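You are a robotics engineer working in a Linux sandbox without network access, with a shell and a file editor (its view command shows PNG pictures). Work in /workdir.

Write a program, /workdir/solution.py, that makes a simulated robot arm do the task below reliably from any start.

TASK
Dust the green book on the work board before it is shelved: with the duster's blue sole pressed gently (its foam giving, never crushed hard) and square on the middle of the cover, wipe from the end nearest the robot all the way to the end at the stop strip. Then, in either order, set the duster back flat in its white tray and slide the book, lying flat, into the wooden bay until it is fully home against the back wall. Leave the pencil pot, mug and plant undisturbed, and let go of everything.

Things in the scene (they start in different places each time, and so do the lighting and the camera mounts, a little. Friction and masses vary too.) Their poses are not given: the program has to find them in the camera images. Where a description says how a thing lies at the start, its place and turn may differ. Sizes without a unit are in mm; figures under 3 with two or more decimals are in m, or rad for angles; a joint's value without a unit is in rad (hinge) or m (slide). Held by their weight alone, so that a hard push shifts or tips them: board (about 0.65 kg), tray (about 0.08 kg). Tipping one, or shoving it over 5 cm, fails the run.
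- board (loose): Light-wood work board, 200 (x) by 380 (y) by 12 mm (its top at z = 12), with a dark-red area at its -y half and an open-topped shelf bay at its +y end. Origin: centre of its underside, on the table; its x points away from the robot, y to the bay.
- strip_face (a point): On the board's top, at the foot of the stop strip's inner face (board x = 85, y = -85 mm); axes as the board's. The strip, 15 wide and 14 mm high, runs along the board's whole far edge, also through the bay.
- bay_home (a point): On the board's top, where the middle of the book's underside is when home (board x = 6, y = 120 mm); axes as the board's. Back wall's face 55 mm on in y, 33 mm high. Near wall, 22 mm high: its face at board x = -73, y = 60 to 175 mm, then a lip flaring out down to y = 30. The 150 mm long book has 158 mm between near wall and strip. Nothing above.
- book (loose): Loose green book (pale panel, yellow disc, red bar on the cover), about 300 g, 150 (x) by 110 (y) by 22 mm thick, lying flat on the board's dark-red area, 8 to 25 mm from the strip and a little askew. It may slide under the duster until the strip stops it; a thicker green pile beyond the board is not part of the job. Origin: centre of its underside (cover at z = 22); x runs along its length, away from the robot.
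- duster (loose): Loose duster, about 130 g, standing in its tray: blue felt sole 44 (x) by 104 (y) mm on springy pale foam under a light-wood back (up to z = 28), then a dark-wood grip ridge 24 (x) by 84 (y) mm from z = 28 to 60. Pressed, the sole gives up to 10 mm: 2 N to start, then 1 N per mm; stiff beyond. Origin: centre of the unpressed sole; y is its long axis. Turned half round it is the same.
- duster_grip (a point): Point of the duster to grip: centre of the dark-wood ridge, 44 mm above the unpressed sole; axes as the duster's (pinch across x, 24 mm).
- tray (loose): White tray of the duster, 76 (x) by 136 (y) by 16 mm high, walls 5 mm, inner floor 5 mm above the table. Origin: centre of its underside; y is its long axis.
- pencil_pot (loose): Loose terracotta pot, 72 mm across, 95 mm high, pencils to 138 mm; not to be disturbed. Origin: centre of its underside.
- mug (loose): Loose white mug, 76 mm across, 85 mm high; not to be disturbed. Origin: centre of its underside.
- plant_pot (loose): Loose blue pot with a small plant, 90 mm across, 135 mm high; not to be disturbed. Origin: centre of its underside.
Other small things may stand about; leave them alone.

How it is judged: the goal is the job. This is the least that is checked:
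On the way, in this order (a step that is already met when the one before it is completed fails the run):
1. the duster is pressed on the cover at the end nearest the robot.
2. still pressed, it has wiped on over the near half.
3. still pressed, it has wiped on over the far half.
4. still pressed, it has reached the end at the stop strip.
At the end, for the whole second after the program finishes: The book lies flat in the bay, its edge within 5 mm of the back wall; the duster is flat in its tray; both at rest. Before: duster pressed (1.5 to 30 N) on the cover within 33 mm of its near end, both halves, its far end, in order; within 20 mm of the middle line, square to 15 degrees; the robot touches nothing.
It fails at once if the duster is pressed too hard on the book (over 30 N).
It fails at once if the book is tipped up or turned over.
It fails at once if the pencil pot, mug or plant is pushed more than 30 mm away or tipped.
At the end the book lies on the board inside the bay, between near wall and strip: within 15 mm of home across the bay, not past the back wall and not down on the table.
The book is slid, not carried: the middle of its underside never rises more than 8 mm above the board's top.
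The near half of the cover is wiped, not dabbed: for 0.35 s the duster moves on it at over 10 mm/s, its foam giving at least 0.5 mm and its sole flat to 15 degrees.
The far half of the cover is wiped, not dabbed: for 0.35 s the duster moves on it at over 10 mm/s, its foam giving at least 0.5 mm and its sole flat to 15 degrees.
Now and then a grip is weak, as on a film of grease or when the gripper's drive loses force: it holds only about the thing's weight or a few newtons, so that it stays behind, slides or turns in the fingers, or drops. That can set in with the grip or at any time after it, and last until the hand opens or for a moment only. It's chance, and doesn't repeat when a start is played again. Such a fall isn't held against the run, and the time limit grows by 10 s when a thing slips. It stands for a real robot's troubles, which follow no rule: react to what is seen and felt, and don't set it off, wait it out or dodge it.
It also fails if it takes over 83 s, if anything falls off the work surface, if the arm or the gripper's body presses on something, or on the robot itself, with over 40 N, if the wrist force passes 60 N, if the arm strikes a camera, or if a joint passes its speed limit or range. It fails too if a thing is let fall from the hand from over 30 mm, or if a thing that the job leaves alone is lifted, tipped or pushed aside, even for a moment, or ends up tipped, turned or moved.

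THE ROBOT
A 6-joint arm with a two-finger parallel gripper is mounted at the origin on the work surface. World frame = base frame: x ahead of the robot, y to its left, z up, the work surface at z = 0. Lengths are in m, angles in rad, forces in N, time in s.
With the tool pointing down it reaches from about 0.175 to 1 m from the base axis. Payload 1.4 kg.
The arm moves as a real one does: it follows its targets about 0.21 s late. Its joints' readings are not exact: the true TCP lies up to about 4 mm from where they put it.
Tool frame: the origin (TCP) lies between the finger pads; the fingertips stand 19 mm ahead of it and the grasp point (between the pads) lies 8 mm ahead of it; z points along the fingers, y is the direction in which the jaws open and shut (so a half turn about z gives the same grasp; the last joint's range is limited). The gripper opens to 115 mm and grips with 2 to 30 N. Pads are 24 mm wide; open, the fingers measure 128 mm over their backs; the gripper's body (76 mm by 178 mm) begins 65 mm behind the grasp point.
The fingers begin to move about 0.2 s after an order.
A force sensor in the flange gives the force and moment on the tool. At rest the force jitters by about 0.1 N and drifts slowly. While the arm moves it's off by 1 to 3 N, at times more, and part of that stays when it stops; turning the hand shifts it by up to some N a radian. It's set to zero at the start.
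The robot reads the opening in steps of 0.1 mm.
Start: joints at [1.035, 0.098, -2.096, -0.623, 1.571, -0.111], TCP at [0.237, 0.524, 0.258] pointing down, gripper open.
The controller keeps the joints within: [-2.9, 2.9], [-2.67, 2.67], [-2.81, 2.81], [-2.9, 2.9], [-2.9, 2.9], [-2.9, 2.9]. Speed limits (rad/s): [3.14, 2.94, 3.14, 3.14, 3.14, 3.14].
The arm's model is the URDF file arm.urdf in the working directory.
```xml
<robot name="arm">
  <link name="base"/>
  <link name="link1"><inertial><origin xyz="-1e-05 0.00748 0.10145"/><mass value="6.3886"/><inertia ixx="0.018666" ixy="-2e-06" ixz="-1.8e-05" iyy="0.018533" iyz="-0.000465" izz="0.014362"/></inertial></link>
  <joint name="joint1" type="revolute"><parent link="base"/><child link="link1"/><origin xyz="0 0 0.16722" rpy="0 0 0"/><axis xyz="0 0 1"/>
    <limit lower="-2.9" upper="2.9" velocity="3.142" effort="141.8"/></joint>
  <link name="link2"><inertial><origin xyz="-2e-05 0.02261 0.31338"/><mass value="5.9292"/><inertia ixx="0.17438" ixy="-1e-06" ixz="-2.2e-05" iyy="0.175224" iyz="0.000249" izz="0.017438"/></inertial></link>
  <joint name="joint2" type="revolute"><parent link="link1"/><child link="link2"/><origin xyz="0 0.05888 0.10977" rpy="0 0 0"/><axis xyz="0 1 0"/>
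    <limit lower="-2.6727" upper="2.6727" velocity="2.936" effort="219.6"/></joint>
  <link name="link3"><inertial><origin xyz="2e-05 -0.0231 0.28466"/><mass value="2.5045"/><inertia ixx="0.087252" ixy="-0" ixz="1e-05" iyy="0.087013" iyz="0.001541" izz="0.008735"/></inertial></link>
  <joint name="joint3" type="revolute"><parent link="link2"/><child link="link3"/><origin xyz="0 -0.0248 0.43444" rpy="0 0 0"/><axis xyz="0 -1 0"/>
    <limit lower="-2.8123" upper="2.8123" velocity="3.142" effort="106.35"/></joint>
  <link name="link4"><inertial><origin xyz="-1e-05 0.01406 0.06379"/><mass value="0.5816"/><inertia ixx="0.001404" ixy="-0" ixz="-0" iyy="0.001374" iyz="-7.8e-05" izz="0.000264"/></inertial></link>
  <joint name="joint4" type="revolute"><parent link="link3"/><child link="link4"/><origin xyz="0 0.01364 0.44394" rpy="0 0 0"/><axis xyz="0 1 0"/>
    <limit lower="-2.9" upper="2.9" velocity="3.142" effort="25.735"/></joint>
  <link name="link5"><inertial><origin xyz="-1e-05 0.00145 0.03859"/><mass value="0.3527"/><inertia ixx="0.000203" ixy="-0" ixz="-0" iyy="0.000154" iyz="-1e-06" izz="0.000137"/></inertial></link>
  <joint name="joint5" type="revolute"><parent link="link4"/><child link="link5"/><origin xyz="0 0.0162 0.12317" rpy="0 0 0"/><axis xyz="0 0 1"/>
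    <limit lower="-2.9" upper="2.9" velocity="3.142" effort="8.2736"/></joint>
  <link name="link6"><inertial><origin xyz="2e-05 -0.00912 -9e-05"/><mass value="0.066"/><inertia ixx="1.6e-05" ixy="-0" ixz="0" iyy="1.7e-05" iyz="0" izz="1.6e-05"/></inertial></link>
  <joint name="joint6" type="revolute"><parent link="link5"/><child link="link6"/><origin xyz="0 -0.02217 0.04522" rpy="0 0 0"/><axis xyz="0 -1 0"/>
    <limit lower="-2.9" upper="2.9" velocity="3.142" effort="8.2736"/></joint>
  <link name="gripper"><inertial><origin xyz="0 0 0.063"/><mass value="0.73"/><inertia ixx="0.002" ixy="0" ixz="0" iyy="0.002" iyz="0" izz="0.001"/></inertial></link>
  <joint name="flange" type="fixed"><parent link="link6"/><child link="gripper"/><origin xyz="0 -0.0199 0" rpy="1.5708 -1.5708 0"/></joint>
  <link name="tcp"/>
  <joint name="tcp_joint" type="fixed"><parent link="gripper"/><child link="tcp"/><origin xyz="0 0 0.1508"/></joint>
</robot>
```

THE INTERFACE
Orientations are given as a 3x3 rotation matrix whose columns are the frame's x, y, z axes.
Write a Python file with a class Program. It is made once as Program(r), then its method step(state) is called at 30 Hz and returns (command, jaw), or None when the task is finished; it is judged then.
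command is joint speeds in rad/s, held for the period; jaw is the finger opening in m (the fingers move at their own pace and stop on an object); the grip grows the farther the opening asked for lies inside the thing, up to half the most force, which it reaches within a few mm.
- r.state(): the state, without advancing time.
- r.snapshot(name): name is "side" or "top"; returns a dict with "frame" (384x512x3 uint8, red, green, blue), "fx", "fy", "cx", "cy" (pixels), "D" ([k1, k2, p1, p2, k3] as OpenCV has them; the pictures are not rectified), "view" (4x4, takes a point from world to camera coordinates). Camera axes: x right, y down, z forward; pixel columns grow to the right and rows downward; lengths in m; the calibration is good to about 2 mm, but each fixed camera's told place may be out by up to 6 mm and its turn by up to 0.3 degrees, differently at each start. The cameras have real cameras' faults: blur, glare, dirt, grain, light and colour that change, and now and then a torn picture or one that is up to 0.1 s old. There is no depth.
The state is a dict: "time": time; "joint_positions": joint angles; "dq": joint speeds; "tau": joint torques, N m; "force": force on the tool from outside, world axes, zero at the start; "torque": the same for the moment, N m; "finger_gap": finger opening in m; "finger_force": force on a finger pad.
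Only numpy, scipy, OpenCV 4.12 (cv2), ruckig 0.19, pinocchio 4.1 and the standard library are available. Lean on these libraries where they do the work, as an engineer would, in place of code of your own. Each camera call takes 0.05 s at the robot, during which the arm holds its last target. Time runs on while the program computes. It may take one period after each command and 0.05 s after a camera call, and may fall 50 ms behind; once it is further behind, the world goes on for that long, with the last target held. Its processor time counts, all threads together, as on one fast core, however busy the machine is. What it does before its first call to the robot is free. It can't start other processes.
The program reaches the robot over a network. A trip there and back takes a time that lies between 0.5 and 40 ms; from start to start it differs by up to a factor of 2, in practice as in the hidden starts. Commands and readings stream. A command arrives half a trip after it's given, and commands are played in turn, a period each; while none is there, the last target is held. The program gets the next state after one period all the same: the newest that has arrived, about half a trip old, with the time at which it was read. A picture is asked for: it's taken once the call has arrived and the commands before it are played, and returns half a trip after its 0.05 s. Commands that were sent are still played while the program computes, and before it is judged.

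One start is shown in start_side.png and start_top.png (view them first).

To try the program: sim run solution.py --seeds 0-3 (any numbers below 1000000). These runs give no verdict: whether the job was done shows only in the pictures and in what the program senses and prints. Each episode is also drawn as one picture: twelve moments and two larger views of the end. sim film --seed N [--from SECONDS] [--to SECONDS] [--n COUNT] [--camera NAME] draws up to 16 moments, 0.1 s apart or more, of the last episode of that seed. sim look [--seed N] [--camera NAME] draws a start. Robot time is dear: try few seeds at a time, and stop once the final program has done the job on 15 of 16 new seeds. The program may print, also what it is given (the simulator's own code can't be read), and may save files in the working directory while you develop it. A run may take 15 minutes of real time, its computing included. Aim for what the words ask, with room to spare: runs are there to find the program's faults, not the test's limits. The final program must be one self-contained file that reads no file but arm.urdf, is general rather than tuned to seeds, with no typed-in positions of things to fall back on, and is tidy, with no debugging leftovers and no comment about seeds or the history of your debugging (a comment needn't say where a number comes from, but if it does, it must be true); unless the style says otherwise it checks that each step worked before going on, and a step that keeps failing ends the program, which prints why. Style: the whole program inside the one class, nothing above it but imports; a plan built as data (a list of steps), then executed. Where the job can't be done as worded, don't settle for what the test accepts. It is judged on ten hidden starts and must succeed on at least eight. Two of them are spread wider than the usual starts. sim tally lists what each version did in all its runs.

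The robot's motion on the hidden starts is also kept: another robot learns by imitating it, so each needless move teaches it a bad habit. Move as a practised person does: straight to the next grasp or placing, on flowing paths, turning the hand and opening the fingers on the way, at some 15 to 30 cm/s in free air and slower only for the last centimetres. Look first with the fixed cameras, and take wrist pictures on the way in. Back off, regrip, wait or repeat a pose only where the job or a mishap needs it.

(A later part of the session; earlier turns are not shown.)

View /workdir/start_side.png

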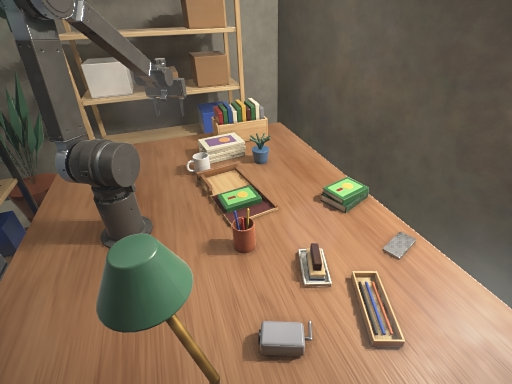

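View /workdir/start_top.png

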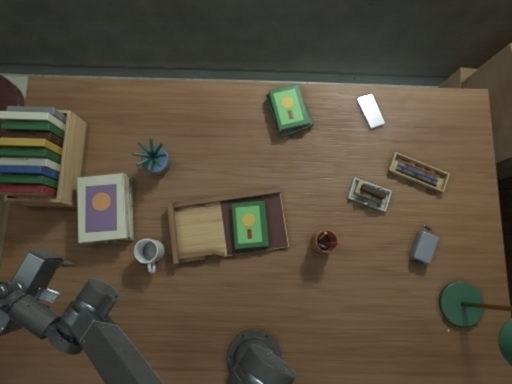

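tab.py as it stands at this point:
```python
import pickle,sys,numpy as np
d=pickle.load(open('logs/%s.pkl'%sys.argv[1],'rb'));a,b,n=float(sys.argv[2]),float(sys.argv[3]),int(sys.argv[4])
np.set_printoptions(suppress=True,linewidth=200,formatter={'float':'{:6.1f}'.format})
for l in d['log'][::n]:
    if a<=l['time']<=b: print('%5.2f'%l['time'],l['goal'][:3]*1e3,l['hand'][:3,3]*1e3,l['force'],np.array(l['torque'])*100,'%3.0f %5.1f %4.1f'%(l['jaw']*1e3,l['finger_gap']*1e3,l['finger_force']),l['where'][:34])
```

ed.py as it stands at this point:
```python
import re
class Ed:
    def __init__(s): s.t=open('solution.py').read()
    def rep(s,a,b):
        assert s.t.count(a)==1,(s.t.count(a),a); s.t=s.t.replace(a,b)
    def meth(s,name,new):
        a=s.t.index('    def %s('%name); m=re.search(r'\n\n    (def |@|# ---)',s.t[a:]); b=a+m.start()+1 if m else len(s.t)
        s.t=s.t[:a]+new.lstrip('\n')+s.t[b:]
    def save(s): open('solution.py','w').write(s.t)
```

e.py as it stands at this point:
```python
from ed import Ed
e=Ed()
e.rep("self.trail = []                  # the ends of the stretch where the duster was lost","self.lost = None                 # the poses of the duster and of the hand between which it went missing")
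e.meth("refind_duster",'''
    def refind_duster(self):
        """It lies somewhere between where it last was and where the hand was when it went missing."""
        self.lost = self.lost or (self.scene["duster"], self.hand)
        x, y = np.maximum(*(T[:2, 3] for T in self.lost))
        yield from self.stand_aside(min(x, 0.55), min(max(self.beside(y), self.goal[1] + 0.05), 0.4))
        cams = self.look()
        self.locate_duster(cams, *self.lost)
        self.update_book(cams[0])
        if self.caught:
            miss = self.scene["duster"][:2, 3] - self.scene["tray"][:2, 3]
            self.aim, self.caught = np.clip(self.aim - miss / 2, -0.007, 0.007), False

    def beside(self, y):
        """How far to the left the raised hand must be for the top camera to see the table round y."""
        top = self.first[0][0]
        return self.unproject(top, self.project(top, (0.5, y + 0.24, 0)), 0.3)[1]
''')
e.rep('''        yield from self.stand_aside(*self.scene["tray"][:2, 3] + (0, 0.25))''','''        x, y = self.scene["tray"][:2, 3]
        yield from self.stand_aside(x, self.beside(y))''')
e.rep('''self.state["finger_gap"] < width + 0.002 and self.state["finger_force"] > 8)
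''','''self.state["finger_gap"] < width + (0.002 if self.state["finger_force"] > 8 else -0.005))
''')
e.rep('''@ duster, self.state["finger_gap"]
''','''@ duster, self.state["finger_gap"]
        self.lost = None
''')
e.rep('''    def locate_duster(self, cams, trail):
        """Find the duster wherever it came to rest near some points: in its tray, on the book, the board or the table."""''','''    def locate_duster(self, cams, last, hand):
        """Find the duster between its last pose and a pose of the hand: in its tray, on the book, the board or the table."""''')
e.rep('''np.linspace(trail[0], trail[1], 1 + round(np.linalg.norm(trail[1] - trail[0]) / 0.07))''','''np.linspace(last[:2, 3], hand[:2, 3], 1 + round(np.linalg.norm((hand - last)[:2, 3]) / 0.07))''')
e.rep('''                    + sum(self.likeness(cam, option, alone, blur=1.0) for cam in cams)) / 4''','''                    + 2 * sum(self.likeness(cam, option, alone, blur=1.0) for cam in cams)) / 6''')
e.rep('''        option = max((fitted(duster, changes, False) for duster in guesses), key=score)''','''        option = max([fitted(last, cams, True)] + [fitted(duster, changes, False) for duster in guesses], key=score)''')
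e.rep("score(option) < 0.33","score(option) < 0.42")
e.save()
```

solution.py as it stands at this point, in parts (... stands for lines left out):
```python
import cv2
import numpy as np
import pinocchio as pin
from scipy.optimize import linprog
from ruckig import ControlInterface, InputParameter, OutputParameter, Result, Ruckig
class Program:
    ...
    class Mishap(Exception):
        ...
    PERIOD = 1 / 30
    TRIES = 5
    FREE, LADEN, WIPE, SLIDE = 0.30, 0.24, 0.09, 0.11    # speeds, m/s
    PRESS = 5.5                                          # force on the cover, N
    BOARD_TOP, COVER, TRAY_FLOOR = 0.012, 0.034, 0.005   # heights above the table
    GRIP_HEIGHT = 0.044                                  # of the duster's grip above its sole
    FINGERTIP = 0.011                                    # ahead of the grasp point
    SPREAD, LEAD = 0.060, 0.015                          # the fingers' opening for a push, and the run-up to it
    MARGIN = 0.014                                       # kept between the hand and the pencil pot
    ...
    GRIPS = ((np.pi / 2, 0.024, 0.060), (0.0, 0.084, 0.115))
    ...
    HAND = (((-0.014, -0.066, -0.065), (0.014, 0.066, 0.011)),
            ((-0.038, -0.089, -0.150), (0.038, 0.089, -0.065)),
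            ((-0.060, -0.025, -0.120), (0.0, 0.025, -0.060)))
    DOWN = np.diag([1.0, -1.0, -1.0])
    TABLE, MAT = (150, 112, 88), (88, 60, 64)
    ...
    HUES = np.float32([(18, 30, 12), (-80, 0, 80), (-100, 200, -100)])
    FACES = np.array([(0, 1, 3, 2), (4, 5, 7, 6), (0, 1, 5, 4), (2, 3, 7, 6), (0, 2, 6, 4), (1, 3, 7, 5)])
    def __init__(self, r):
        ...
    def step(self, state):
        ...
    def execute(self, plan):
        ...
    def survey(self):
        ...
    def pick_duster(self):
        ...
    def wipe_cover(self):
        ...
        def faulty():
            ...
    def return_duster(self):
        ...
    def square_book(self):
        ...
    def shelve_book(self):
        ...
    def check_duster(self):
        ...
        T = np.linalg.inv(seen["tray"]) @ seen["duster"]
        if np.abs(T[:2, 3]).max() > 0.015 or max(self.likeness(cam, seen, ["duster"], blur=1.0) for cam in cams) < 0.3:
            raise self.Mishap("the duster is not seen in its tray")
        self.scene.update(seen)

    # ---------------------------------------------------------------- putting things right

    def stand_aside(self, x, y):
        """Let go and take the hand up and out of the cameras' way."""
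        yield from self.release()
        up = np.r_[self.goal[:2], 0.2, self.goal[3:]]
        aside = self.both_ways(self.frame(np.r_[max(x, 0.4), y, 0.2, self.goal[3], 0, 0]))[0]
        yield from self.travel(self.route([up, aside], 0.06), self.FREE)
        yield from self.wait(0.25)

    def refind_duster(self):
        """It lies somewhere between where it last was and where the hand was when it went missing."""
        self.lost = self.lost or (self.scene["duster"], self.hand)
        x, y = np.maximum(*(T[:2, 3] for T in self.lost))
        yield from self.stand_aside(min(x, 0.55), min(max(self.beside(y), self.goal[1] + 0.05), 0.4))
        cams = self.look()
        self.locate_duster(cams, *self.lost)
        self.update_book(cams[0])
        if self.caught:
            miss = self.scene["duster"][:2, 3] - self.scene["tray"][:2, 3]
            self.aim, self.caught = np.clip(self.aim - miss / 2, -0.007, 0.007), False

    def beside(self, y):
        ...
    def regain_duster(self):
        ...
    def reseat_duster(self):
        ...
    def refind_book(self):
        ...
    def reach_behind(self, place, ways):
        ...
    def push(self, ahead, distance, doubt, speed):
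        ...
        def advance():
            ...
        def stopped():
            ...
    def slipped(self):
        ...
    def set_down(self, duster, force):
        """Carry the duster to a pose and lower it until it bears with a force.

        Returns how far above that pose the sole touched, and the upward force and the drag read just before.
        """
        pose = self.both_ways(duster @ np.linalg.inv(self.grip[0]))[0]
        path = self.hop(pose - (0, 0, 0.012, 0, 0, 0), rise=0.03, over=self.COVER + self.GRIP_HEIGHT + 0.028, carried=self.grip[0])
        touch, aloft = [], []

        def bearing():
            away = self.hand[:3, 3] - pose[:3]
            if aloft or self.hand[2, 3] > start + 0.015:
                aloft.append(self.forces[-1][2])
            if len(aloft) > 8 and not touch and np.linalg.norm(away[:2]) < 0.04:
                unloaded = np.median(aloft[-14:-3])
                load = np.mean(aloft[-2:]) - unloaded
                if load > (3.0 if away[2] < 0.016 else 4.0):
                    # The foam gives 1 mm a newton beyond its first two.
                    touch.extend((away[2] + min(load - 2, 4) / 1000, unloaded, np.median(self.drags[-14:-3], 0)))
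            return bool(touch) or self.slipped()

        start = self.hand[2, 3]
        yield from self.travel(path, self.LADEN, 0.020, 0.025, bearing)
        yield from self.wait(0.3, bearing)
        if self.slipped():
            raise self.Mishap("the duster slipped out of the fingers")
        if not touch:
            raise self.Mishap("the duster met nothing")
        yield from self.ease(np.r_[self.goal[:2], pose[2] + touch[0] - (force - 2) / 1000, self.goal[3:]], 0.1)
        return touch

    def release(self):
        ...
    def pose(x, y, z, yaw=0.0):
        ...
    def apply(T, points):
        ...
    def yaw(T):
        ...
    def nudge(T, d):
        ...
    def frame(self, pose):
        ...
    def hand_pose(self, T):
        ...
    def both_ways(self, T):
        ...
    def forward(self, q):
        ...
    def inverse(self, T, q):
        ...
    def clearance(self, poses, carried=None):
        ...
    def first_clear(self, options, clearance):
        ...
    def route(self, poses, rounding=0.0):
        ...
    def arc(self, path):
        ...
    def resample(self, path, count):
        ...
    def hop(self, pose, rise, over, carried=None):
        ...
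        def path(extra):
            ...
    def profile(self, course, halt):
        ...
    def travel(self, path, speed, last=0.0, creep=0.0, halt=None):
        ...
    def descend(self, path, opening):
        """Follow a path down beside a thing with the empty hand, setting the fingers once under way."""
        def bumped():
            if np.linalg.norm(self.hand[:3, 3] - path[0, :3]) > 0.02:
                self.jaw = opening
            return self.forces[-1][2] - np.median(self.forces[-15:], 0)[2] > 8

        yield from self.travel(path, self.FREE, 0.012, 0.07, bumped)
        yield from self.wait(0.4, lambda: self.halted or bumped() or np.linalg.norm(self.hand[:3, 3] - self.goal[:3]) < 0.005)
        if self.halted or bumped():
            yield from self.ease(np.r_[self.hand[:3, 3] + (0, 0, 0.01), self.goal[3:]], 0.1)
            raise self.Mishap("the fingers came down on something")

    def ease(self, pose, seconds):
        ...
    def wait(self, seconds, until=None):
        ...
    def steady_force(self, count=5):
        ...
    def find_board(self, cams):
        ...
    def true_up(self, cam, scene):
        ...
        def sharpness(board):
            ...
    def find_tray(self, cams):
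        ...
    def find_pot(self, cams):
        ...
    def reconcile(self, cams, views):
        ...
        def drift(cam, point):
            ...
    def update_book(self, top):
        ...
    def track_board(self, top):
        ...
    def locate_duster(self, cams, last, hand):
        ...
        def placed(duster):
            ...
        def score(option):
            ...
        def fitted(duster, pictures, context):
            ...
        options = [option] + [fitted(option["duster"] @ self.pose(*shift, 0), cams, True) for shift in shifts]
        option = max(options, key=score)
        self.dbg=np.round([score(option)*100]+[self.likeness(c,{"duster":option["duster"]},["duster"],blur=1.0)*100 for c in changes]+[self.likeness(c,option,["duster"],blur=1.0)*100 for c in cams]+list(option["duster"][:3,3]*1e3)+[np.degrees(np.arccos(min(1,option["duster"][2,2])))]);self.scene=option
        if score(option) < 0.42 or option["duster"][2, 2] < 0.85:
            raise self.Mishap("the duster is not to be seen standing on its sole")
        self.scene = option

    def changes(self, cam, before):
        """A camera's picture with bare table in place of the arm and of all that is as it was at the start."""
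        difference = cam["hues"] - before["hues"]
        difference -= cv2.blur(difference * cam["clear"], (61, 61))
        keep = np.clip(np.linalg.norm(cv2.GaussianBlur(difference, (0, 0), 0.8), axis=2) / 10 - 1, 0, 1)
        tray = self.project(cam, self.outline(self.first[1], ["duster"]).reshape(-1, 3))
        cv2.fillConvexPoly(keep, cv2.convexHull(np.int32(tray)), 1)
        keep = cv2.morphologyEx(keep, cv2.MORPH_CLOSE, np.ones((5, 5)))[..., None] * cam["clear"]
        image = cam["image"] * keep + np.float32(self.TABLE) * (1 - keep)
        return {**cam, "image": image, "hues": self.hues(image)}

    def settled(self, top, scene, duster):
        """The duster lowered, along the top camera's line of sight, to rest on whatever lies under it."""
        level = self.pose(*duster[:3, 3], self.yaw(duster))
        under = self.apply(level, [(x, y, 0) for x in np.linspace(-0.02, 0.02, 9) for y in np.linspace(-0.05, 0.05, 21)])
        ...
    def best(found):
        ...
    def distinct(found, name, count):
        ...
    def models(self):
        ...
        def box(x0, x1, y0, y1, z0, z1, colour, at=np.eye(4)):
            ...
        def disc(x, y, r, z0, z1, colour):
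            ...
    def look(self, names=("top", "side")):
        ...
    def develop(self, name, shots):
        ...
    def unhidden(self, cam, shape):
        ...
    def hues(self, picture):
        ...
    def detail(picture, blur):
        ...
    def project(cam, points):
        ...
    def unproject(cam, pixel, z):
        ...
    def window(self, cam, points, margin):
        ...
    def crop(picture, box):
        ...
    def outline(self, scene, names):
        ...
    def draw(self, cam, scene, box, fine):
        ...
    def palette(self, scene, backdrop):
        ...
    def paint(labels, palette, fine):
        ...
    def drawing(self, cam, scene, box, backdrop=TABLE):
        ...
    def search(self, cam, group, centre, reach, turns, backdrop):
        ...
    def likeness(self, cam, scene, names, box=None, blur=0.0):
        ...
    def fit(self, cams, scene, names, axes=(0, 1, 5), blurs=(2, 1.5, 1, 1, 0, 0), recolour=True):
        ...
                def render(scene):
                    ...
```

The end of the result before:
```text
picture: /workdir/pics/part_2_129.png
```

```bash
cd /workdir && python3 - <<'EOF'
import pickle,numpy as np
d=pickle.load(open('logs/221098.pkl','rb'))
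F=[(np.linalg.norm(l['force']),l['time']) for l in d['log']];print(sorted(F)[-5:])
EOF
python3 tab.py 221098 9.9 11.5 1
```

View /workdir/pics/part_2_129.png

```text
[(np.float64(30.030210829831443), 11.0), (np.float64(32.05289648520912), 10.8667), (np.float64(32.662460119507166), 10.9667), (np.float64(37.3762370917059), 10.9), (np.float64(39.37516512256456), 10.9333)]
 9.90 [ 572.3 -136.5  106.0] [ 574.1 -195.9  107.8] [  -4.9    5.9   -1.1] [  -1.0    0.7   13.9]  12  24.0 15.0 wipe_cover/set_down/travel
 9.93 [ 572.2 -128.6  106.0] [ 574.0 -187.9  107.8] [  -4.3    4.2   -1.1] [  -0.6    1.6   15.0]  12  24.0 15.0 wipe_cover/set_down/travel
 9.97 [ 572.0 -120.6  106.0] [ 573.9 -179.9  107.8] [  -5.0    4.9   -1.5] [  -0.7    1.7   14.7]  12  24.0 15.0 wipe_cover/set_down/travel
10.00 [ 571.9 -112.6  106.0] [ 573.8 -172.0  107.8] [  -3.4    5.2   -1.5] [  -1.3    0.9   15.0]  12  24.0 15.0 wipe_cover/set_down/travel
10.03 [ 571.7 -104.7  106.0] [ 573.6 -164.0  107.8] [  -3.2    4.5   -1.5] [  -1.7   -0.2   14.9]  12  24.0 15.0 wipe_cover/set_down/travel
10.07 [ 571.6  -96.7  106.0] [ 573.5 -156.0  107.8] [  -4.0    4.1   -1.2] [  -1.2    1.2   14.2]  12  24.0 15.0 wipe_cover/set_down/travel
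10.10 [ 571.4  -88.7  106.0] [ 573.4 -148.1  107.8] [  -4.5    4.4   -1.5] [  -1.4    0.9   15.0]  12  24.0 15.0 wipe_cover/set_down/travel
10.13 [ 571.3  -80.7  106.0] [ 573.3 -140.1  107.8] [  -4.2    5.5   -2.1] [  -1.3    0.1   15.0]  12  24.0 15.0 wipe_cover/set_down/travel
10.17 [ 571.1  -72.8  106.0] [ 573.1 -132.1  107.8] [  -4.1    5.5   -1.1] [  -0.7    1.3   15.2]  12  24.0 15.0 wipe_cover/set_down/travel
10.20 [ 571.0  -64.8  106.0] [ 573.0 -124.1  107.8] [  -3.7    4.3   -1.1] [  -1.4    0.4   13.8]  12  24.0 15.0 wipe_cover/set_down/travel
10.23 [ 570.9  -56.8  106.0] [ 572.9 -116.2  107.8] [  -3.0    5.0   -1.7] [  -0.9    0.6   14.3]  12  24.0 15.0 wipe_cover/set_down/travel
10.27 [ 570.7  -48.9  106.0] [ 572.8 -108.2  107.8] [  -3.5    6.1   -1.4] [  -1.6   -0.4   14.1]  12  24.0 15.0 wipe_cover/set_down/travel
10.30 [ 570.6  -40.9  106.0] [ 572.6 -100.2  107.8] [  -3.7    6.5   -1.2] [  -1.1   -0.5   14.6]  12  24.0 15.0 wipe_cover/set_down/travel
10.33 [ 570.4  -33.0  105.9] [ 572.5  -92.3  107.8] [  -3.5    5.5    0.0] [  -1.0   -0.2   15.0]  12  24.0 15.0 wipe_cover/set_down/travel
10.37 [ 570.3  -25.4  105.3] [ 572.4  -84.3  107.8] [  -4.3    6.3    0.0] [  -1.4    0.4   16.4]  12  24.0 15.0 wipe_cover/set_down/travel
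10.40 [ 570.2  -18.6  103.6] [ 572.3  -76.4  107.9] [  -5.3    5.1    1.2] [  -1.4   -0.5   13.4]  12  24.3  0.0 wipe_cover/set_down/travel
10.43 [ 570.1  -12.9  101.2] [ 572.3  -68.4  108.0] [  -5.3    5.9    0.4] [  -1.7    0.6   13.9]  12  24.6  0.0 wipe_cover/set_down/travel
10.47 [ 570.0   -8.7   98.3] [ 572.3  -60.5  108.1] [  -5.2    6.6    0.2] [  -1.0   -0.1   15.0]  12  24.9  0.0 wipe_cover/set_down/travel
10.50 [ 569.9   -5.8   95.2] [ 572.4  -52.9  108.2] [  -5.4    7.3   -1.1] [  22.3   -0.8   13.8]  12  25.0  0.0 wipe_cover/set_down/travel
10.53 [ 569.9   -4.1   92.6] [ 572.4  -45.1  108.0] [  -3.9    5.7    0.1] [  -0.2    1.5   14.0]  12  25.0  0.0 wipe_cover/set_down/travel
10.57 [ 569.9   -3.1   90.6] [ 572.5  -38.0  107.6] [  -5.0    3.4    0.2] [ -22.7    3.6   14.8]  12  25.0  0.4 wipe_cover/set_down/travel
10.60 [ 569.9   -2.5   89.3] [ 572.6  -31.4  106.9] [  -4.3    4.5    0.6] [  -9.3    0.6   13.8]  12  25.0  0.3 wipe_cover/set_down/travel
10.63 [ 569.9   -2.1   88.3] [ 572.7  -25.6  105.8] [  -4.7    6.3    0.8] [  -2.0    2.3   15.4]  12  25.0  0.2 wipe_cover/set_down/travel
10.67 [ 569.9   -1.9   87.5] [ 572.8  -20.7  104.3] [  -4.1    5.0    2.8] [ -31.9    3.6   15.8]  12  25.0  1.1 wipe_cover/set_down/travel
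10.70 [ 569.9   -1.7   86.7] [ 572.8  -16.8  102.6] [  -5.1    3.9    3.6] [ -44.1    8.5   16.5]  12  25.0  1.7 wipe_cover/set_down/travel
10.73 [ 569.9   -1.5   86.1] [ 573.0  -13.7  100.7] [  -3.9    3.3    5.4] [ -61.9    3.4   17.8]  12  23.9  3.2 wipe_cover/set_down/travel
10.77 [ 569.9   -1.5   86.0] [ 573.2  -11.3   98.9] [  -4.2    2.9    8.5] [ -65.2   -8.7   15.1]  12  20.7  4.0 wipe_cover/set_down/travel
10.80 [ 569.9   -1.5   86.0] [ 573.2   -9.4   97.1] [  -6.2    3.1   10.3] [ -70.3   51.1   15.8]  60  16.7  5.0 regain_duster/refind_duster/stand_
10.83 [ 569.9   -1.5   86.0] [ 573.3   -8.2   95.6] [  -9.5    2.3   19.1] [-103.4   97.4   12.7]  60  14.4 11.4 regain_duster/refind_duster/stand_
10.87 [ 569.9   -1.5   86.0] [ 573.9   -7.5   95.0] [ -13.8    1.3   28.9] [-125.6  177.3    8.4]  60  13.3 15.4 regain_duster/refind_duster/stand_
10.90 [ 569.9   -1.5   86.0] [ 574.5   -6.9   94.8] [ -16.6    2.0   33.4] [-128.3  228.4    4.6]  60  12.8 17.0 regain_duster/refind_duster/stand_
10.93 [ 569.9   -1.5   86.0] [ 574.8   -6.4   94.7] [ -17.6    2.3   35.2] [-125.8  246.6    4.9]  60  12.5 17.9 regain_duster/refind_duster/stand_
10.97 [ 569.9   -1.5   86.0] [ 575.2   -5.8   94.7] [ -12.0    4.0   30.1] [ -72.7  129.3    2.5]  60  12.4 29.0 regain_duster/refind_duster/stand_
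11.00 [ 569.9   -1.5   86.0] [ 575.5   -5.1   94.8] [ -10.4    4.5   27.8] [ -56.8   98.0    1.8]  60  12.4 29.6 regain_duster/refind_duster/stand_
11.03 [ 569.9   -1.5   86.0] [ 575.7   -4.8   94.7] [ -10.6    4.2   27.5] [ -65.7  112.9    6.5]  60  13.5 18.6 regain_duster/refind_duster/stand_
11.07 [ 569.9   -1.5   86.0] [ 575.9   -4.3   94.7] [  -7.1    5.4   23.5] [ -31.2   20.2   11.9]  60  16.8 11.1 regain_duster/refind_duster/stand_
11.10 [ 569.9   -1.5   86.0] [ 576.1   -4.0   94.6] [  -7.1    5.8   24.2] [ -19.5   16.7   12.2]  60  21.1 11.5 regain_duster/refind_duster/stand_
11.13 [ 569.9   -1.5   86.0] [ 576.3   -3.7   94.6] [  -7.2    6.5   24.3] [  -8.3   -0.8   14.1]  60  25.9 11.5 regain_duster/refind_duster/stand_
11.17 [ 569.9   -1.5   86.0] [ 576.5   -3.4   94.6] [  -6.0    7.2   23.3] [   0.1  -24.3   16.0]  60  30.9 10.8 regain_duster/refind_duster/stand_
11.20 [ 569.9   -1.5   86.1] [ 576.6   -3.2   94.6] [  -5.0    7.0   21.7] [   3.7  -44.2   17.2]  60  36.1 10.1 regain_duster/refind_duster/stand_
11.23 [ 569.9   -1.5   86.4] [ 576.6   -3.1   94.5] [  -4.2    7.0   20.1] [   7.5  -61.7   18.0]  60  41.4  9.3 regain_duster/refind_duster/stand_
11.27 [ 569.9   -1.5   87.4] [ 576.6   -3.0   94.4] [  -3.4    7.4   17.7] [  10.0  -75.1   20.1]  60  46.6  8.4 regain_duster/refind_duster/stand_
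11.30 [ 569.9   -1.5   89.2] [ 576.5   -2.9   94.2] [  -2.6    7.3   15.9] [   9.7  -82.0   21.0]  60  51.9  7.4 regain_duster/refind_duster/stand_
11.33 [ 569.9   -1.5   92.0] [ 576.4   -2.8   94.0] [  -2.2    6.8   14.5] [  10.8  -89.1   20.5]  60  56.0  6.7 regain_duster/refind_duster/stand_
11.37 [ 569.9   -1.5   95.8] [ 576.3   -2.8   93.9] [  -2.1    6.7   14.6] [   9.5  -95.2   19.6]  60  58.1  6.6 regain_duster/refind_duster/stand_
11.40 [ 569.9   -1.5  100.6] [ 576.2   -2.8   93.8] [  -1.9    7.4   14.8] [  10.8 -101.4   21.0]  60  59.1  6.8 regain_duster/refind_duster/stand_
11.43 [ 569.9   -1.5  106.4] [ 575.9   -2.8   93.8] [  -1.3    6.9   14.7] [  11.2 -101.2   20.0]  60  59.5  6.8 regain_duster/refind_duster/stand_
11.47 [ 569.9   -1.5  113.3] [ 575.5   -2.7   94.0] [  -1.4    6.4   13.4] [   6.9  -90.0   19.2]  60  59.8  6.1 regain_duster/refind_duster/stand_
11.50 [ 569.9   -1.5  121.1] [ 574.8   -2.6   94.7] [  -0.9    6.4   11.0] [   3.7  -74.2   18.6]  60  60.0  5.4 regain_duster/refind_duster/stand_
```

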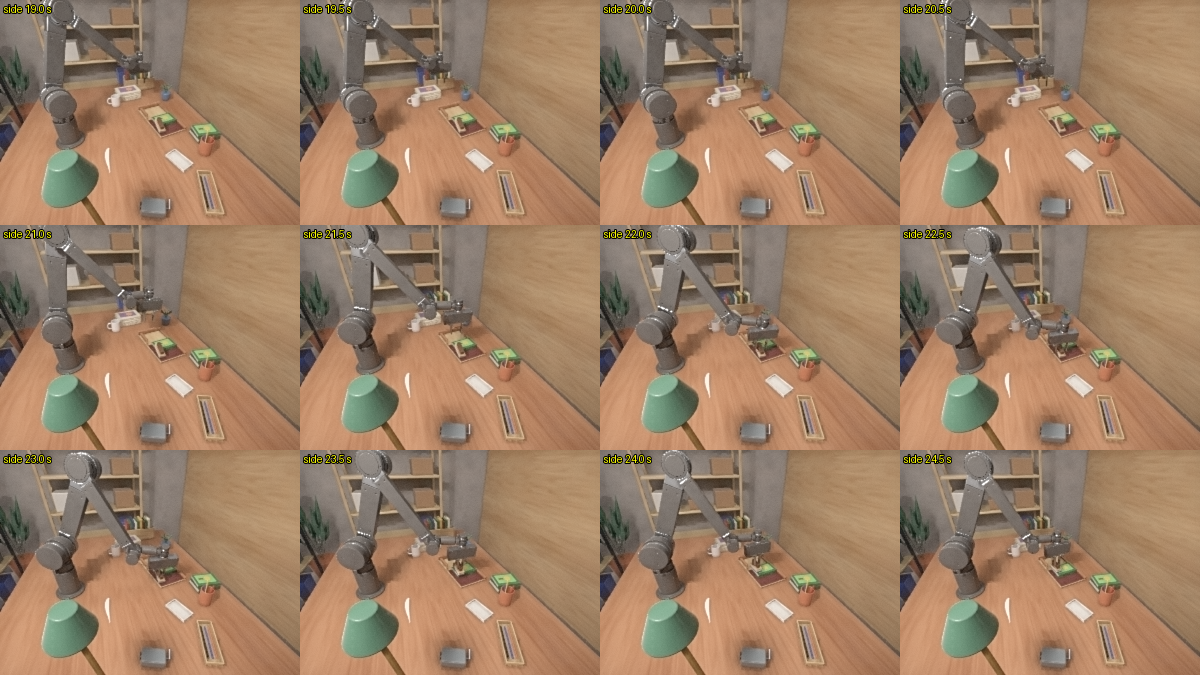

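```bash
cd /workdir && cp logs/* oldlogs/ && cat > cases.py <<'EOF'
import pickle,glob
from solution import *
def cases(tags=None):
  for fn in sorted(glob.glob('oldlogs/*.pkl')):
    tag=fn[8:-4]
    if tags and tag not in tags: continue
    d=pickle.load(open(fn,'rb'));S=d['shots'];L=d['log'];P=Program(None);P.camera_fix=d['fix']
    P.state=L[0];P.first=[P.develop(s[1],s[2]) for s in S[:2]],S[2][3];n=0;last=None
    for i in range(2,len(S)-1):
        if not(S[i][1]=='top' and S[i+1][1]=='side' and S[i][0]==S[i+1][0]):continue
        k=[j for j,l in enumerate(L) if l['time']>=S[i][0]][0];P.state=L[k];P.scene=dict(S[i][3])
        if 'refind' not in L[k-1]['where'] or n>=(4 if tag=='221098' else 2): continue
        j=k-1
        while 'stand_aside' in L[j]['where']: j-=1
        if last is None: last=P.scene['duster'];hand=L[j]['hand']
        if tag=='314950' and n: last=P.scene['duster'];hand=L[j]['hand']
        P.scene['duster']=last;n+=1
        yield tag,i,P,[P.develop(S[m][1],S[m][2]) for m in (i,i+1)],last,hand
EOF
cat > t.py <<'EOF'
from cases import *
import time
np.set_printoptions(suppress=True,precision=2,linewidth=200)
def joint(self,cams,befores,spot,turns):
    reach=.07
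    x,y=np.meshgrid(*[np.arange(-reach,reach,.002)]*2);out=[]
    for turn in turns:
        scene={"duster":self.pose(*spot,0.015,turn)};points=self.outline(scene,scene);maps=[]
        for cam,before in zip(cams,befores):
            box=self.window(cam,points,1)
            own=np.float32(self.draw(cam,scene,box,1)>0)
            template=self.drawing(cam,scene,box)
            template=(template-np.average(template.reshape(-1,3),0,own.ravel()))*own[...,None]
            area=self.window(cam,[points+(a,b,0) for a in(-.1,.1) for b in(-.1,.1)],3)
            seen=self.crop(cam['hues'],area);seen=seen-seen.mean((0,1))
            cc=lambda a,b:cv2.matchTemplate(a,b,cv2.TM_CCORR)
            energy=cc((seen*seen).sum(2),own)-sum(cc(seen[...,c].copy(),own)**2 for c in range(3))/own.sum()
            m=2*cc(seen,template)/(energy+np.vdot(template,template))
            if before is not None: m=m*0+m+W*cc(self.crop(before,area),own)/own.sum()
            maps.append((m,box[:2]-area[:2]-self.project(cam,(*spot,.045))))
        for z in (0,.012,.023,.034):
            g=np.dstack([x+spot[0],y+spot[1],0*x+z+.03])
            tot=sum(cv2.remap(m,np.float32(self.project(cam,g)+o),None,1) for cam,(m,o) in zip(cams,maps))
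            i=np.unravel_index(tot.argmax(),tot.shape);out.append((tot[i],{"duster":self.pose(*g[i][:2],z,turn)}))
    return out
for tag,i,P,cams,last,hand in cases():
  for W in (0,.4):
    t=time.process_time();K=[]
    for c,b in zip(cams,P.first[0]):
        K.append(np.float32(np.abs(P.changes(c,b)['image']-P.TABLE).sum(2)>np.abs(c['image']-P.TABLE).sum(2)*.5))
    spots=np.linspace(last[:2,3],hand[:2,3],1+round(np.linalg.norm((hand-last)[:2,3])/.1))
    H=[h for s in spots for h in joint(P,cams,K,s,np.radians(np.arange(-90,90,12)))]
    print(tag,i,W,'%.2f'%(time.process_time()-t),*['%.2f %s'%(s,np.r_[h['duster'][:3,3]*1e3,np.degrees(P.yaw(h['duster']))].round().astype(int)) for s,h in P.distinct(H,'duster',3)],sep=' | ')
EOF
python3 t.py
```

```text
135018 | 2 | 0 | 0.53 | 0.69 [ 601 -120   34   -6] | 0.54 [ 558 -321    0   -6] | 0.52 [ 497 -391   12    6]
135018 | 2 | 0.4 | 0.48 | 1.45 [ 599 -120   34   -6] | 0.76 [ 437 -399   23    6] | 0.68 [ 467 -449   34  -90]
135018 | 4 | 0 | 0.50 | 0.65 [ 601 -120   34   -6] | 0.54 [ 558 -321    0   -6] | 0.53 [ 497 -393   12    6]
135018 | 4 | 0.4 | 0.53 | 1.32 [ 599 -120   34   -6] | 0.91 [ 573 -158   34  -66] | 0.76 [ 437 -399   23    6]
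160135 | 2 | 0 | 0.14 | 0.98 [651   6  34  -6] | 0.75 [673  60   0  -6] | 0.60 [675 -26  34  78]
160135 | 2 | 0.4 | 0.14 | 1.77 [651   6  34  -6] | 1.39 [673  60   0  -6]
175160 | 2 | 0 | 0.16 | 0.93 [ 541 -211   12    6] | 0.50 [ 595 -225   23  -18] | 0.41 [ 563 -271   34  -90]
175160 | 2 | 0.4 | 0.17 | 1.66 [ 541 -211   12    6] | 0.74 [ 559 -249   34  -54] | 0.70 [ 519 -177   34  -90]
221098 | 2 | 0 | 0.52 | 1.01 [569 -79  12  -6] | 0.61 [ 616 -338    0   18] | 0.46 [ 626 -422   34   54]
221098 | 2 | 0.4 | 0.53 | 1.79 [569 -79  12  -6] | 1.01 [625  13  12 -90] | 0.98 [ 594 -113   23   78]
221098 | 4 | 0 | 0.52 | 1.02 [569 -79  12  -6] | 0.61 [ 616 -338    0   18] | 0.46 [ 626 -422   34   54]
221098 | 4 | 0.4 | 0.52 | 1.81 [569 -79  12  -6] | 1.02 [625  13  12 -90] | 1.01 [ 612 -342    0   18]
221098 | 6 | 0 | 0.48 | 1.02 [569 -79  12  -6] | 0.61 [ 616 -338    0   18] | 0.46 [ 626 -422   34   54]
221098 | 6 | 0.4 | 0.48 | 1.81 [569 -79  12  -6] | 1.03 [625  13  12 -90] | 0.98 [ 612 -342    0   18]
221098 | 8 | 0 | 0.49 | 1.01 [569 -79  12  -6] | 0.61 [ 616 -338    0   18] | 0.46 [ 626 -422   34   54]
221098 | 8 | 0.4 | 0.53 | 1.80 [569 -79  12  -6] | 1.05 [625  13  12 -90] | 1.04 [ 612 -342    0   18]
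233398 | 2 | 0 | 0.52 | 0.66 [ 676 -316    0   18] | 0.53 [ 523 -185   12   18] | 0.51 [ 585 -109   12   -6]
233398 | 2 | 0.4 | 0.51 | 1.18 [ 520 -190   23   18] | 0.96 [ 668 -304    0   18] | 0.96 [ 630 -332   34    6]
233398 | 4 | 0 | 0.53 | 0.68 [ 668 -290    0   18] | 0.60 [497  -9  12  78] | 0.58 [ 523 -185   12   18]
233398 | 4 | 0.4 | 0.52 | 1.20 [ 523 -187   12   18] | 0.98 [ 668 -304    0   18] | 0.96 [499  -9  12  78]
282112 | 2 | 0 | 0.45 | 0.63 [ 461 -202    0    6] | 0.63 [ 580 -376    0   -6] | 0.53 [ 429 -308   12  -78]
282112 | 2 | 0.4 | 0.45 | 1.21 [ 461 -202    0    6] | 0.96 [482 -40  12 -90] | 0.90 [ 491 -172    0  -90]
314950 | 2 | 0 | 0.44 | 0.70 [ 537 -257    0  -18] | 0.59 [553 -22   0  78] | 0.52 [ 530 -400    0   -6]
314950 | 2 | 0.4 | 0.44 | 1.07 [ 537 -257    0  -18] | 1.06 [551 -26  12  78] | 1.02 [621 -38  23 -18]
314950 | 4 | 0 | 0.16 | 0.87 [ 490 -368    0  -18] | 0.40 [ 548 -396    0  -42] | 0.40 [ 536 -448   23   42]
314950 | 4 | 0.4 | 0.17 | 1.04 [ 490 -368    0  -18] | 0.51 [ 450 -442   23   78] | 0.51 [ 488 -408   12   78]
445206 | 2 | 0 | 0.34 | 1.25 [607 -94   0  -6] | 0.57 [622  37  12 -78] | 0.51 [716  55   0 -18]
445206 | 2 | 0.4 | 0.36 | 1.86 [607 -94   0  -6] | 1.20 [622  33  12 -78] | 1.14 [698  37  12  -6]
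459545 | 2 | 0 | 0.35 | 0.94 [677 -60  34   6] | 0.63 [ 680 -310    0  -18] | 0.57 [709 -90  34 -90]
459545 | 2 | 0.4 | 0.36 | 1.73 [677 -60  34   6] | 0.97 [ 682 -101   34    6] | 0.85 [ 638 -292    0  -30]
474121 | 2 | 0 | 0.60 | 1.02 [ 561 -292   12   18] | 0.54 [453  94  12 -90] | 0.48 [ 627 -330   34  -42]
474121 | 2 | 0.4 | 0.55 | 1.74 [ 561 -292   12   18] | 1.04 [453  94  12 -90] | 0.96 [365  84   0   6]
8646 | 2 | 0 | 0.13 | 0.84 [551 -36  34  -6] | 0.50 [ 539 -102   34   78]
8646 | 2 | 0.4 | 0.14 | 1.62 [551 -38  34  -6]
```

```bash
cd /workdir && cat > e.py <<'EOF'
from ed import Ed
e=Ed()
e.meth("locate_duster",'''
    def locate_duster(self, cams, last, hand):
        """Find the duster between its last pose and a pose of the hand: in its tray, on the book, the board or the table."""
        scene = {name: T for name, T in self.scene.items() if name != "duster"}
        cams = [{**cam, "changed": self.changes(cam, before)} for cam, before in zip(cams, self.first[0])]
        spots = np.linspace(last[:2, 3], hand[:2, 3], 1 + round(np.linalg.norm((hand - last)[:2, 3]) / 0.1))
        hits = [hit for spot in spots for turn in np.radians(np.arange(-90, 90, 12)) for hit in self.sweep(cams, spot, turn)]

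        def placed(duster):
            return {**scene, "duster": self.settled(cams[0], scene, duster)}

        def fitted(duster):
            for blurs in ((1.5, 1), (1, 1)):
                duster = self.fit(cams, placed(duster), ["duster"], blurs=blurs, recolour=False)["duster"]
            return placed(duster)

        def score(option):
            return np.mean([self.likeness(cam, option, ["duster"], blur=1.0) for cam in cams])

        _, option = self.best([(rough + score(option), option) for rough, hit in self.distinct(hits, "duster", 3)
                               for option in [fitted(hit["duster"])]])
        if np.linalg.norm(option["duster"][:2, 3] - scene["tray"][:2, 3]) < 0.05:
            scene["tray"] = self.fit(cams, option, ["tray", "duster"])["tray"]
        # At an edge it may lie on it or beside it, so try it from a few places round about.
        shifts = ((0, 0), (0.008, 0), (-0.008, 0), (0, 0.012), (0, -0.012))
        option = max((fitted(option["duster"] @ self.pose(*shift, 0)) for shift in shifts), key=score)
        self.dbg=np.round([score(option)*100]+[self.likeness(c,option,["duster"],blur=1.0)*100 for c in cams]+list(option["duster"][:3,3]*1e3)+[np.degrees(self.yaw(option["duster"])),np.degrees(np.arccos(min(1,option["duster"][2,2])))]);self.opt=option
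        if score(option) < 0.47 or option["duster"][2, 2] < 0.85:
            raise self.Mishap("the duster is not to be seen standing on its sole")
        self.scene = option

    def sweep(self, cams, spot, turn):
        """The best (score, scene) for the duster near a spot, at each of a few heights, in both cameras at once.

        Only pixels inside its outline count, since it may stand on anything; changed ones count in its favour.
        """
        def slide(picture, template):
            return cv2.matchTemplate(picture, template, cv2.TM_CCORR)

        scene = {"duster": self.pose(*spot, 0.015, turn)}
        points, maps = self.outline(scene, scene), []
        for cam in cams:
            box = self.window(cam, points, 1)
            area = self.window(cam, [points + (a, b, 0) for a in (-0.1, 0.1) for b in (-0.1, 0.1)], 3)
            own, template = np.float32(self.draw(cam, scene, box, 1) > 0), self.drawing(cam, scene, box)
            template = (template - np.average(template.reshape(-1, 3), 0, own.ravel())) * own[..., None]
            seen = self.crop(cam["hues"], area)
            seen = seen - seen.mean((0, 1))
            energy = slide((seen * seen).sum(2), own) - sum(slide(hue, own) ** 2 for hue in cv2.split(seen)) / own.sum()
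            scores = 2 * slide(seen, template) / (energy + np.vdot(template, template) + 1)
            scores += 0.4 * slide(self.crop(cam["changed"], area), own) / own.sum()
            maps.append((scores, box[:2] - area[:2] - self.project(cam, (*spot, 0.045))))
        x, y = np.meshgrid(*(np.arange(-0.07, 0.07, 0.002) + middle for middle in spot))
        for z in (0.0, 0.012, 0.023, 0.034):
            grid = np.dstack([x, y, np.full_like(x, z + 0.03)])
            total = sum(cv2.remap(scores, np.float32(self.project(cam, grid) + shift), None, cv2.INTER_LINEAR)
                        for cam, (scores, shift) in zip(cams, maps))
            yield total.max(), {"duster": self.pose(x.flat[total.argmax()], y.flat[total.argmax()], z, turn)}
''')
e.meth("changes",'''
    def changes(self, cam, before):
        """How surely each pixel differs from the start, from 0 to 1; the duster's own first place counts as changed."""
        difference = cam["hues"] - before["hues"]
        difference -= cv2.blur(difference * cam["clear"], (61, 61))
        changed = np.clip(np.linalg.norm(cv2.GaussianBlur(difference, (0, 0), 0.8), axis=2) / 10 - 1, 0, 1)
        place = self.project(cam, self.outline(self.first[1], ["duster"]).reshape(-1, 3))
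        cv2.fillConvexPoly(changed, cv2.convexHull(np.int32(place)), 1)
        return cv2.morphologyEx(changed, cv2.MORPH_CLOSE, np.ones((5, 5))) * cam["clear"][..., 0]
''')
e.rep('''        if self.slipped():
            raise self.Mishap("the duster slipped out of the fingers")
''','''        if self.slipped():
            raise self.Mishap("the duster slipped out of the fingers")
''')
e.rep('''        yield from self.travel(path, self.LADEN, 0.020, 0.025, bearing)
        yield from self.wait(0.3, bearing)
        if self.slipped():
''','''        yield from self.travel(path, self.LADEN, 0.020, 0.025, bearing)
        yield from self.wait(0.3, bearing)
        if self.slipped():
            yield from self.recoil()
''')
e.rep('''            yield from self.ease(np.r_[self.hand[:3, 3] + (0, 0, 0.01), self.goal[3:]], 0.1)
            raise self.Mishap("the fingers came down on something")
''','''            yield from self.recoil()
            raise self.Mishap("the fingers came down on something")

    def recoil(self):
        """The hand lags its goal, so stopping the goal is not enough: bring it back to just above the hand."""
        yield from self.ease(np.r_[self.goal[:2], max(self.goal[2], self.hand[2, 3] + 0.01), self.goal[3:]], 0.1)
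''')
e.save()
EOF
python3 e.py; cat > t.py <<'EOF'
from cases import *
import time
np.set_printoptions(suppress=True,precision=2,linewidth=200);A=[]
for tag,i,P,cams,last,hand in cases():
    t=time.process_time()
    try:P.locate_duster(cams,last,hand);ok=''
    except P.Mishap: ok='NOT SEEN'
    print(tag,i,'%.2f'%(time.process_time()-t),P.dbg,ok);D=P.opt['duster'];ims=[]
    for c in cams:
        m=P.project(c,D[:3,3]+(0,0,.03)).astype(int);box=np.r_[m-(30,24),m+(30,24)]
        im=np.uint8(np.clip(cv2.resize(P.crop(c['image'],box),None,fx=4,fy=4,interpolation=2)[...,::-1]*1.2,0,255)).copy()
        for bx in (2,3): cv2.polylines(im,[cv2.convexHull(np.int32((P.project(c,P.apply(D,P.corners['duster'][bx]))-box[:2]+.5)*4))],True,(255,0,255))
        ims.append(im)
    A.append(np.hstack(ims));cv2.putText(A[-1],'%s %d'%(tag,i),(3,18),0,.6,(255,255,255),2)
while len(A)%3:A.append(A[0]*0)
cv2.imwrite('z.png',np.vstack([np.hstack(A[i:i+3]) for i in range(0,len(A),3)]))
EOF
python3 t.py
```

View /workdir/z.png

```text
135018 2 0.85 [  83.   88.   78.  601. -120.   34.  -10.    0.] 
135018 4 0.83 [  85.   90.   80.  601. -121.   34.  -10.    0.] 
160135 2 0.40 [ 87.  90.  83. 650.   6.  34.  -5.   0.] 
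175160 2 0.57 [  60.   43.   77.  544. -208.    5.   10.    0.] 
221098 2 0.81 [ 80.  79.  82. 566. -73.  28.   0.  17.] 
221098 4 0.87 [ 80.  79.  81. 566. -72.  28.   0.  17.] 
221098 6 0.88 [ 81.  80.  81. 566. -72.  28.  -0.  17.] 
221098 8 0.88 [ 80.  80.  81. 565. -73.  28.   0.  17.] 
233398 2 0.87 [  43.   43.   42.  522. -174.    9.   19.   10.] NOT SEEN
233398 4 0.85 [  43.   44.   42.  522. -174.    9.   20.    9.] NOT SEEN
282112 2 0.84 [  53.   61.   46.  460. -200.    0.    1.    0.] 
314950 2 0.81 [  55.   44.   66.  530. -271.    8.  -14.    9.] 
314950 4 0.62 [  65.   52.   79.  490. -372.    5.  -12.    0.] 
445206 2 0.72 [ 81.  70.  92. 606. -86.  10.  -1.  11.] 
459545 2 0.72 [ 80.  85.  76. 675. -59.  34.   5.   0.] 
474121 2 1.07 [  67.   64.   71.  563. -292.    5.   18.    0.] 
8646 2 0.41 [ 88.  85.  91. 550. -38.  34.  -9.   0.]
```

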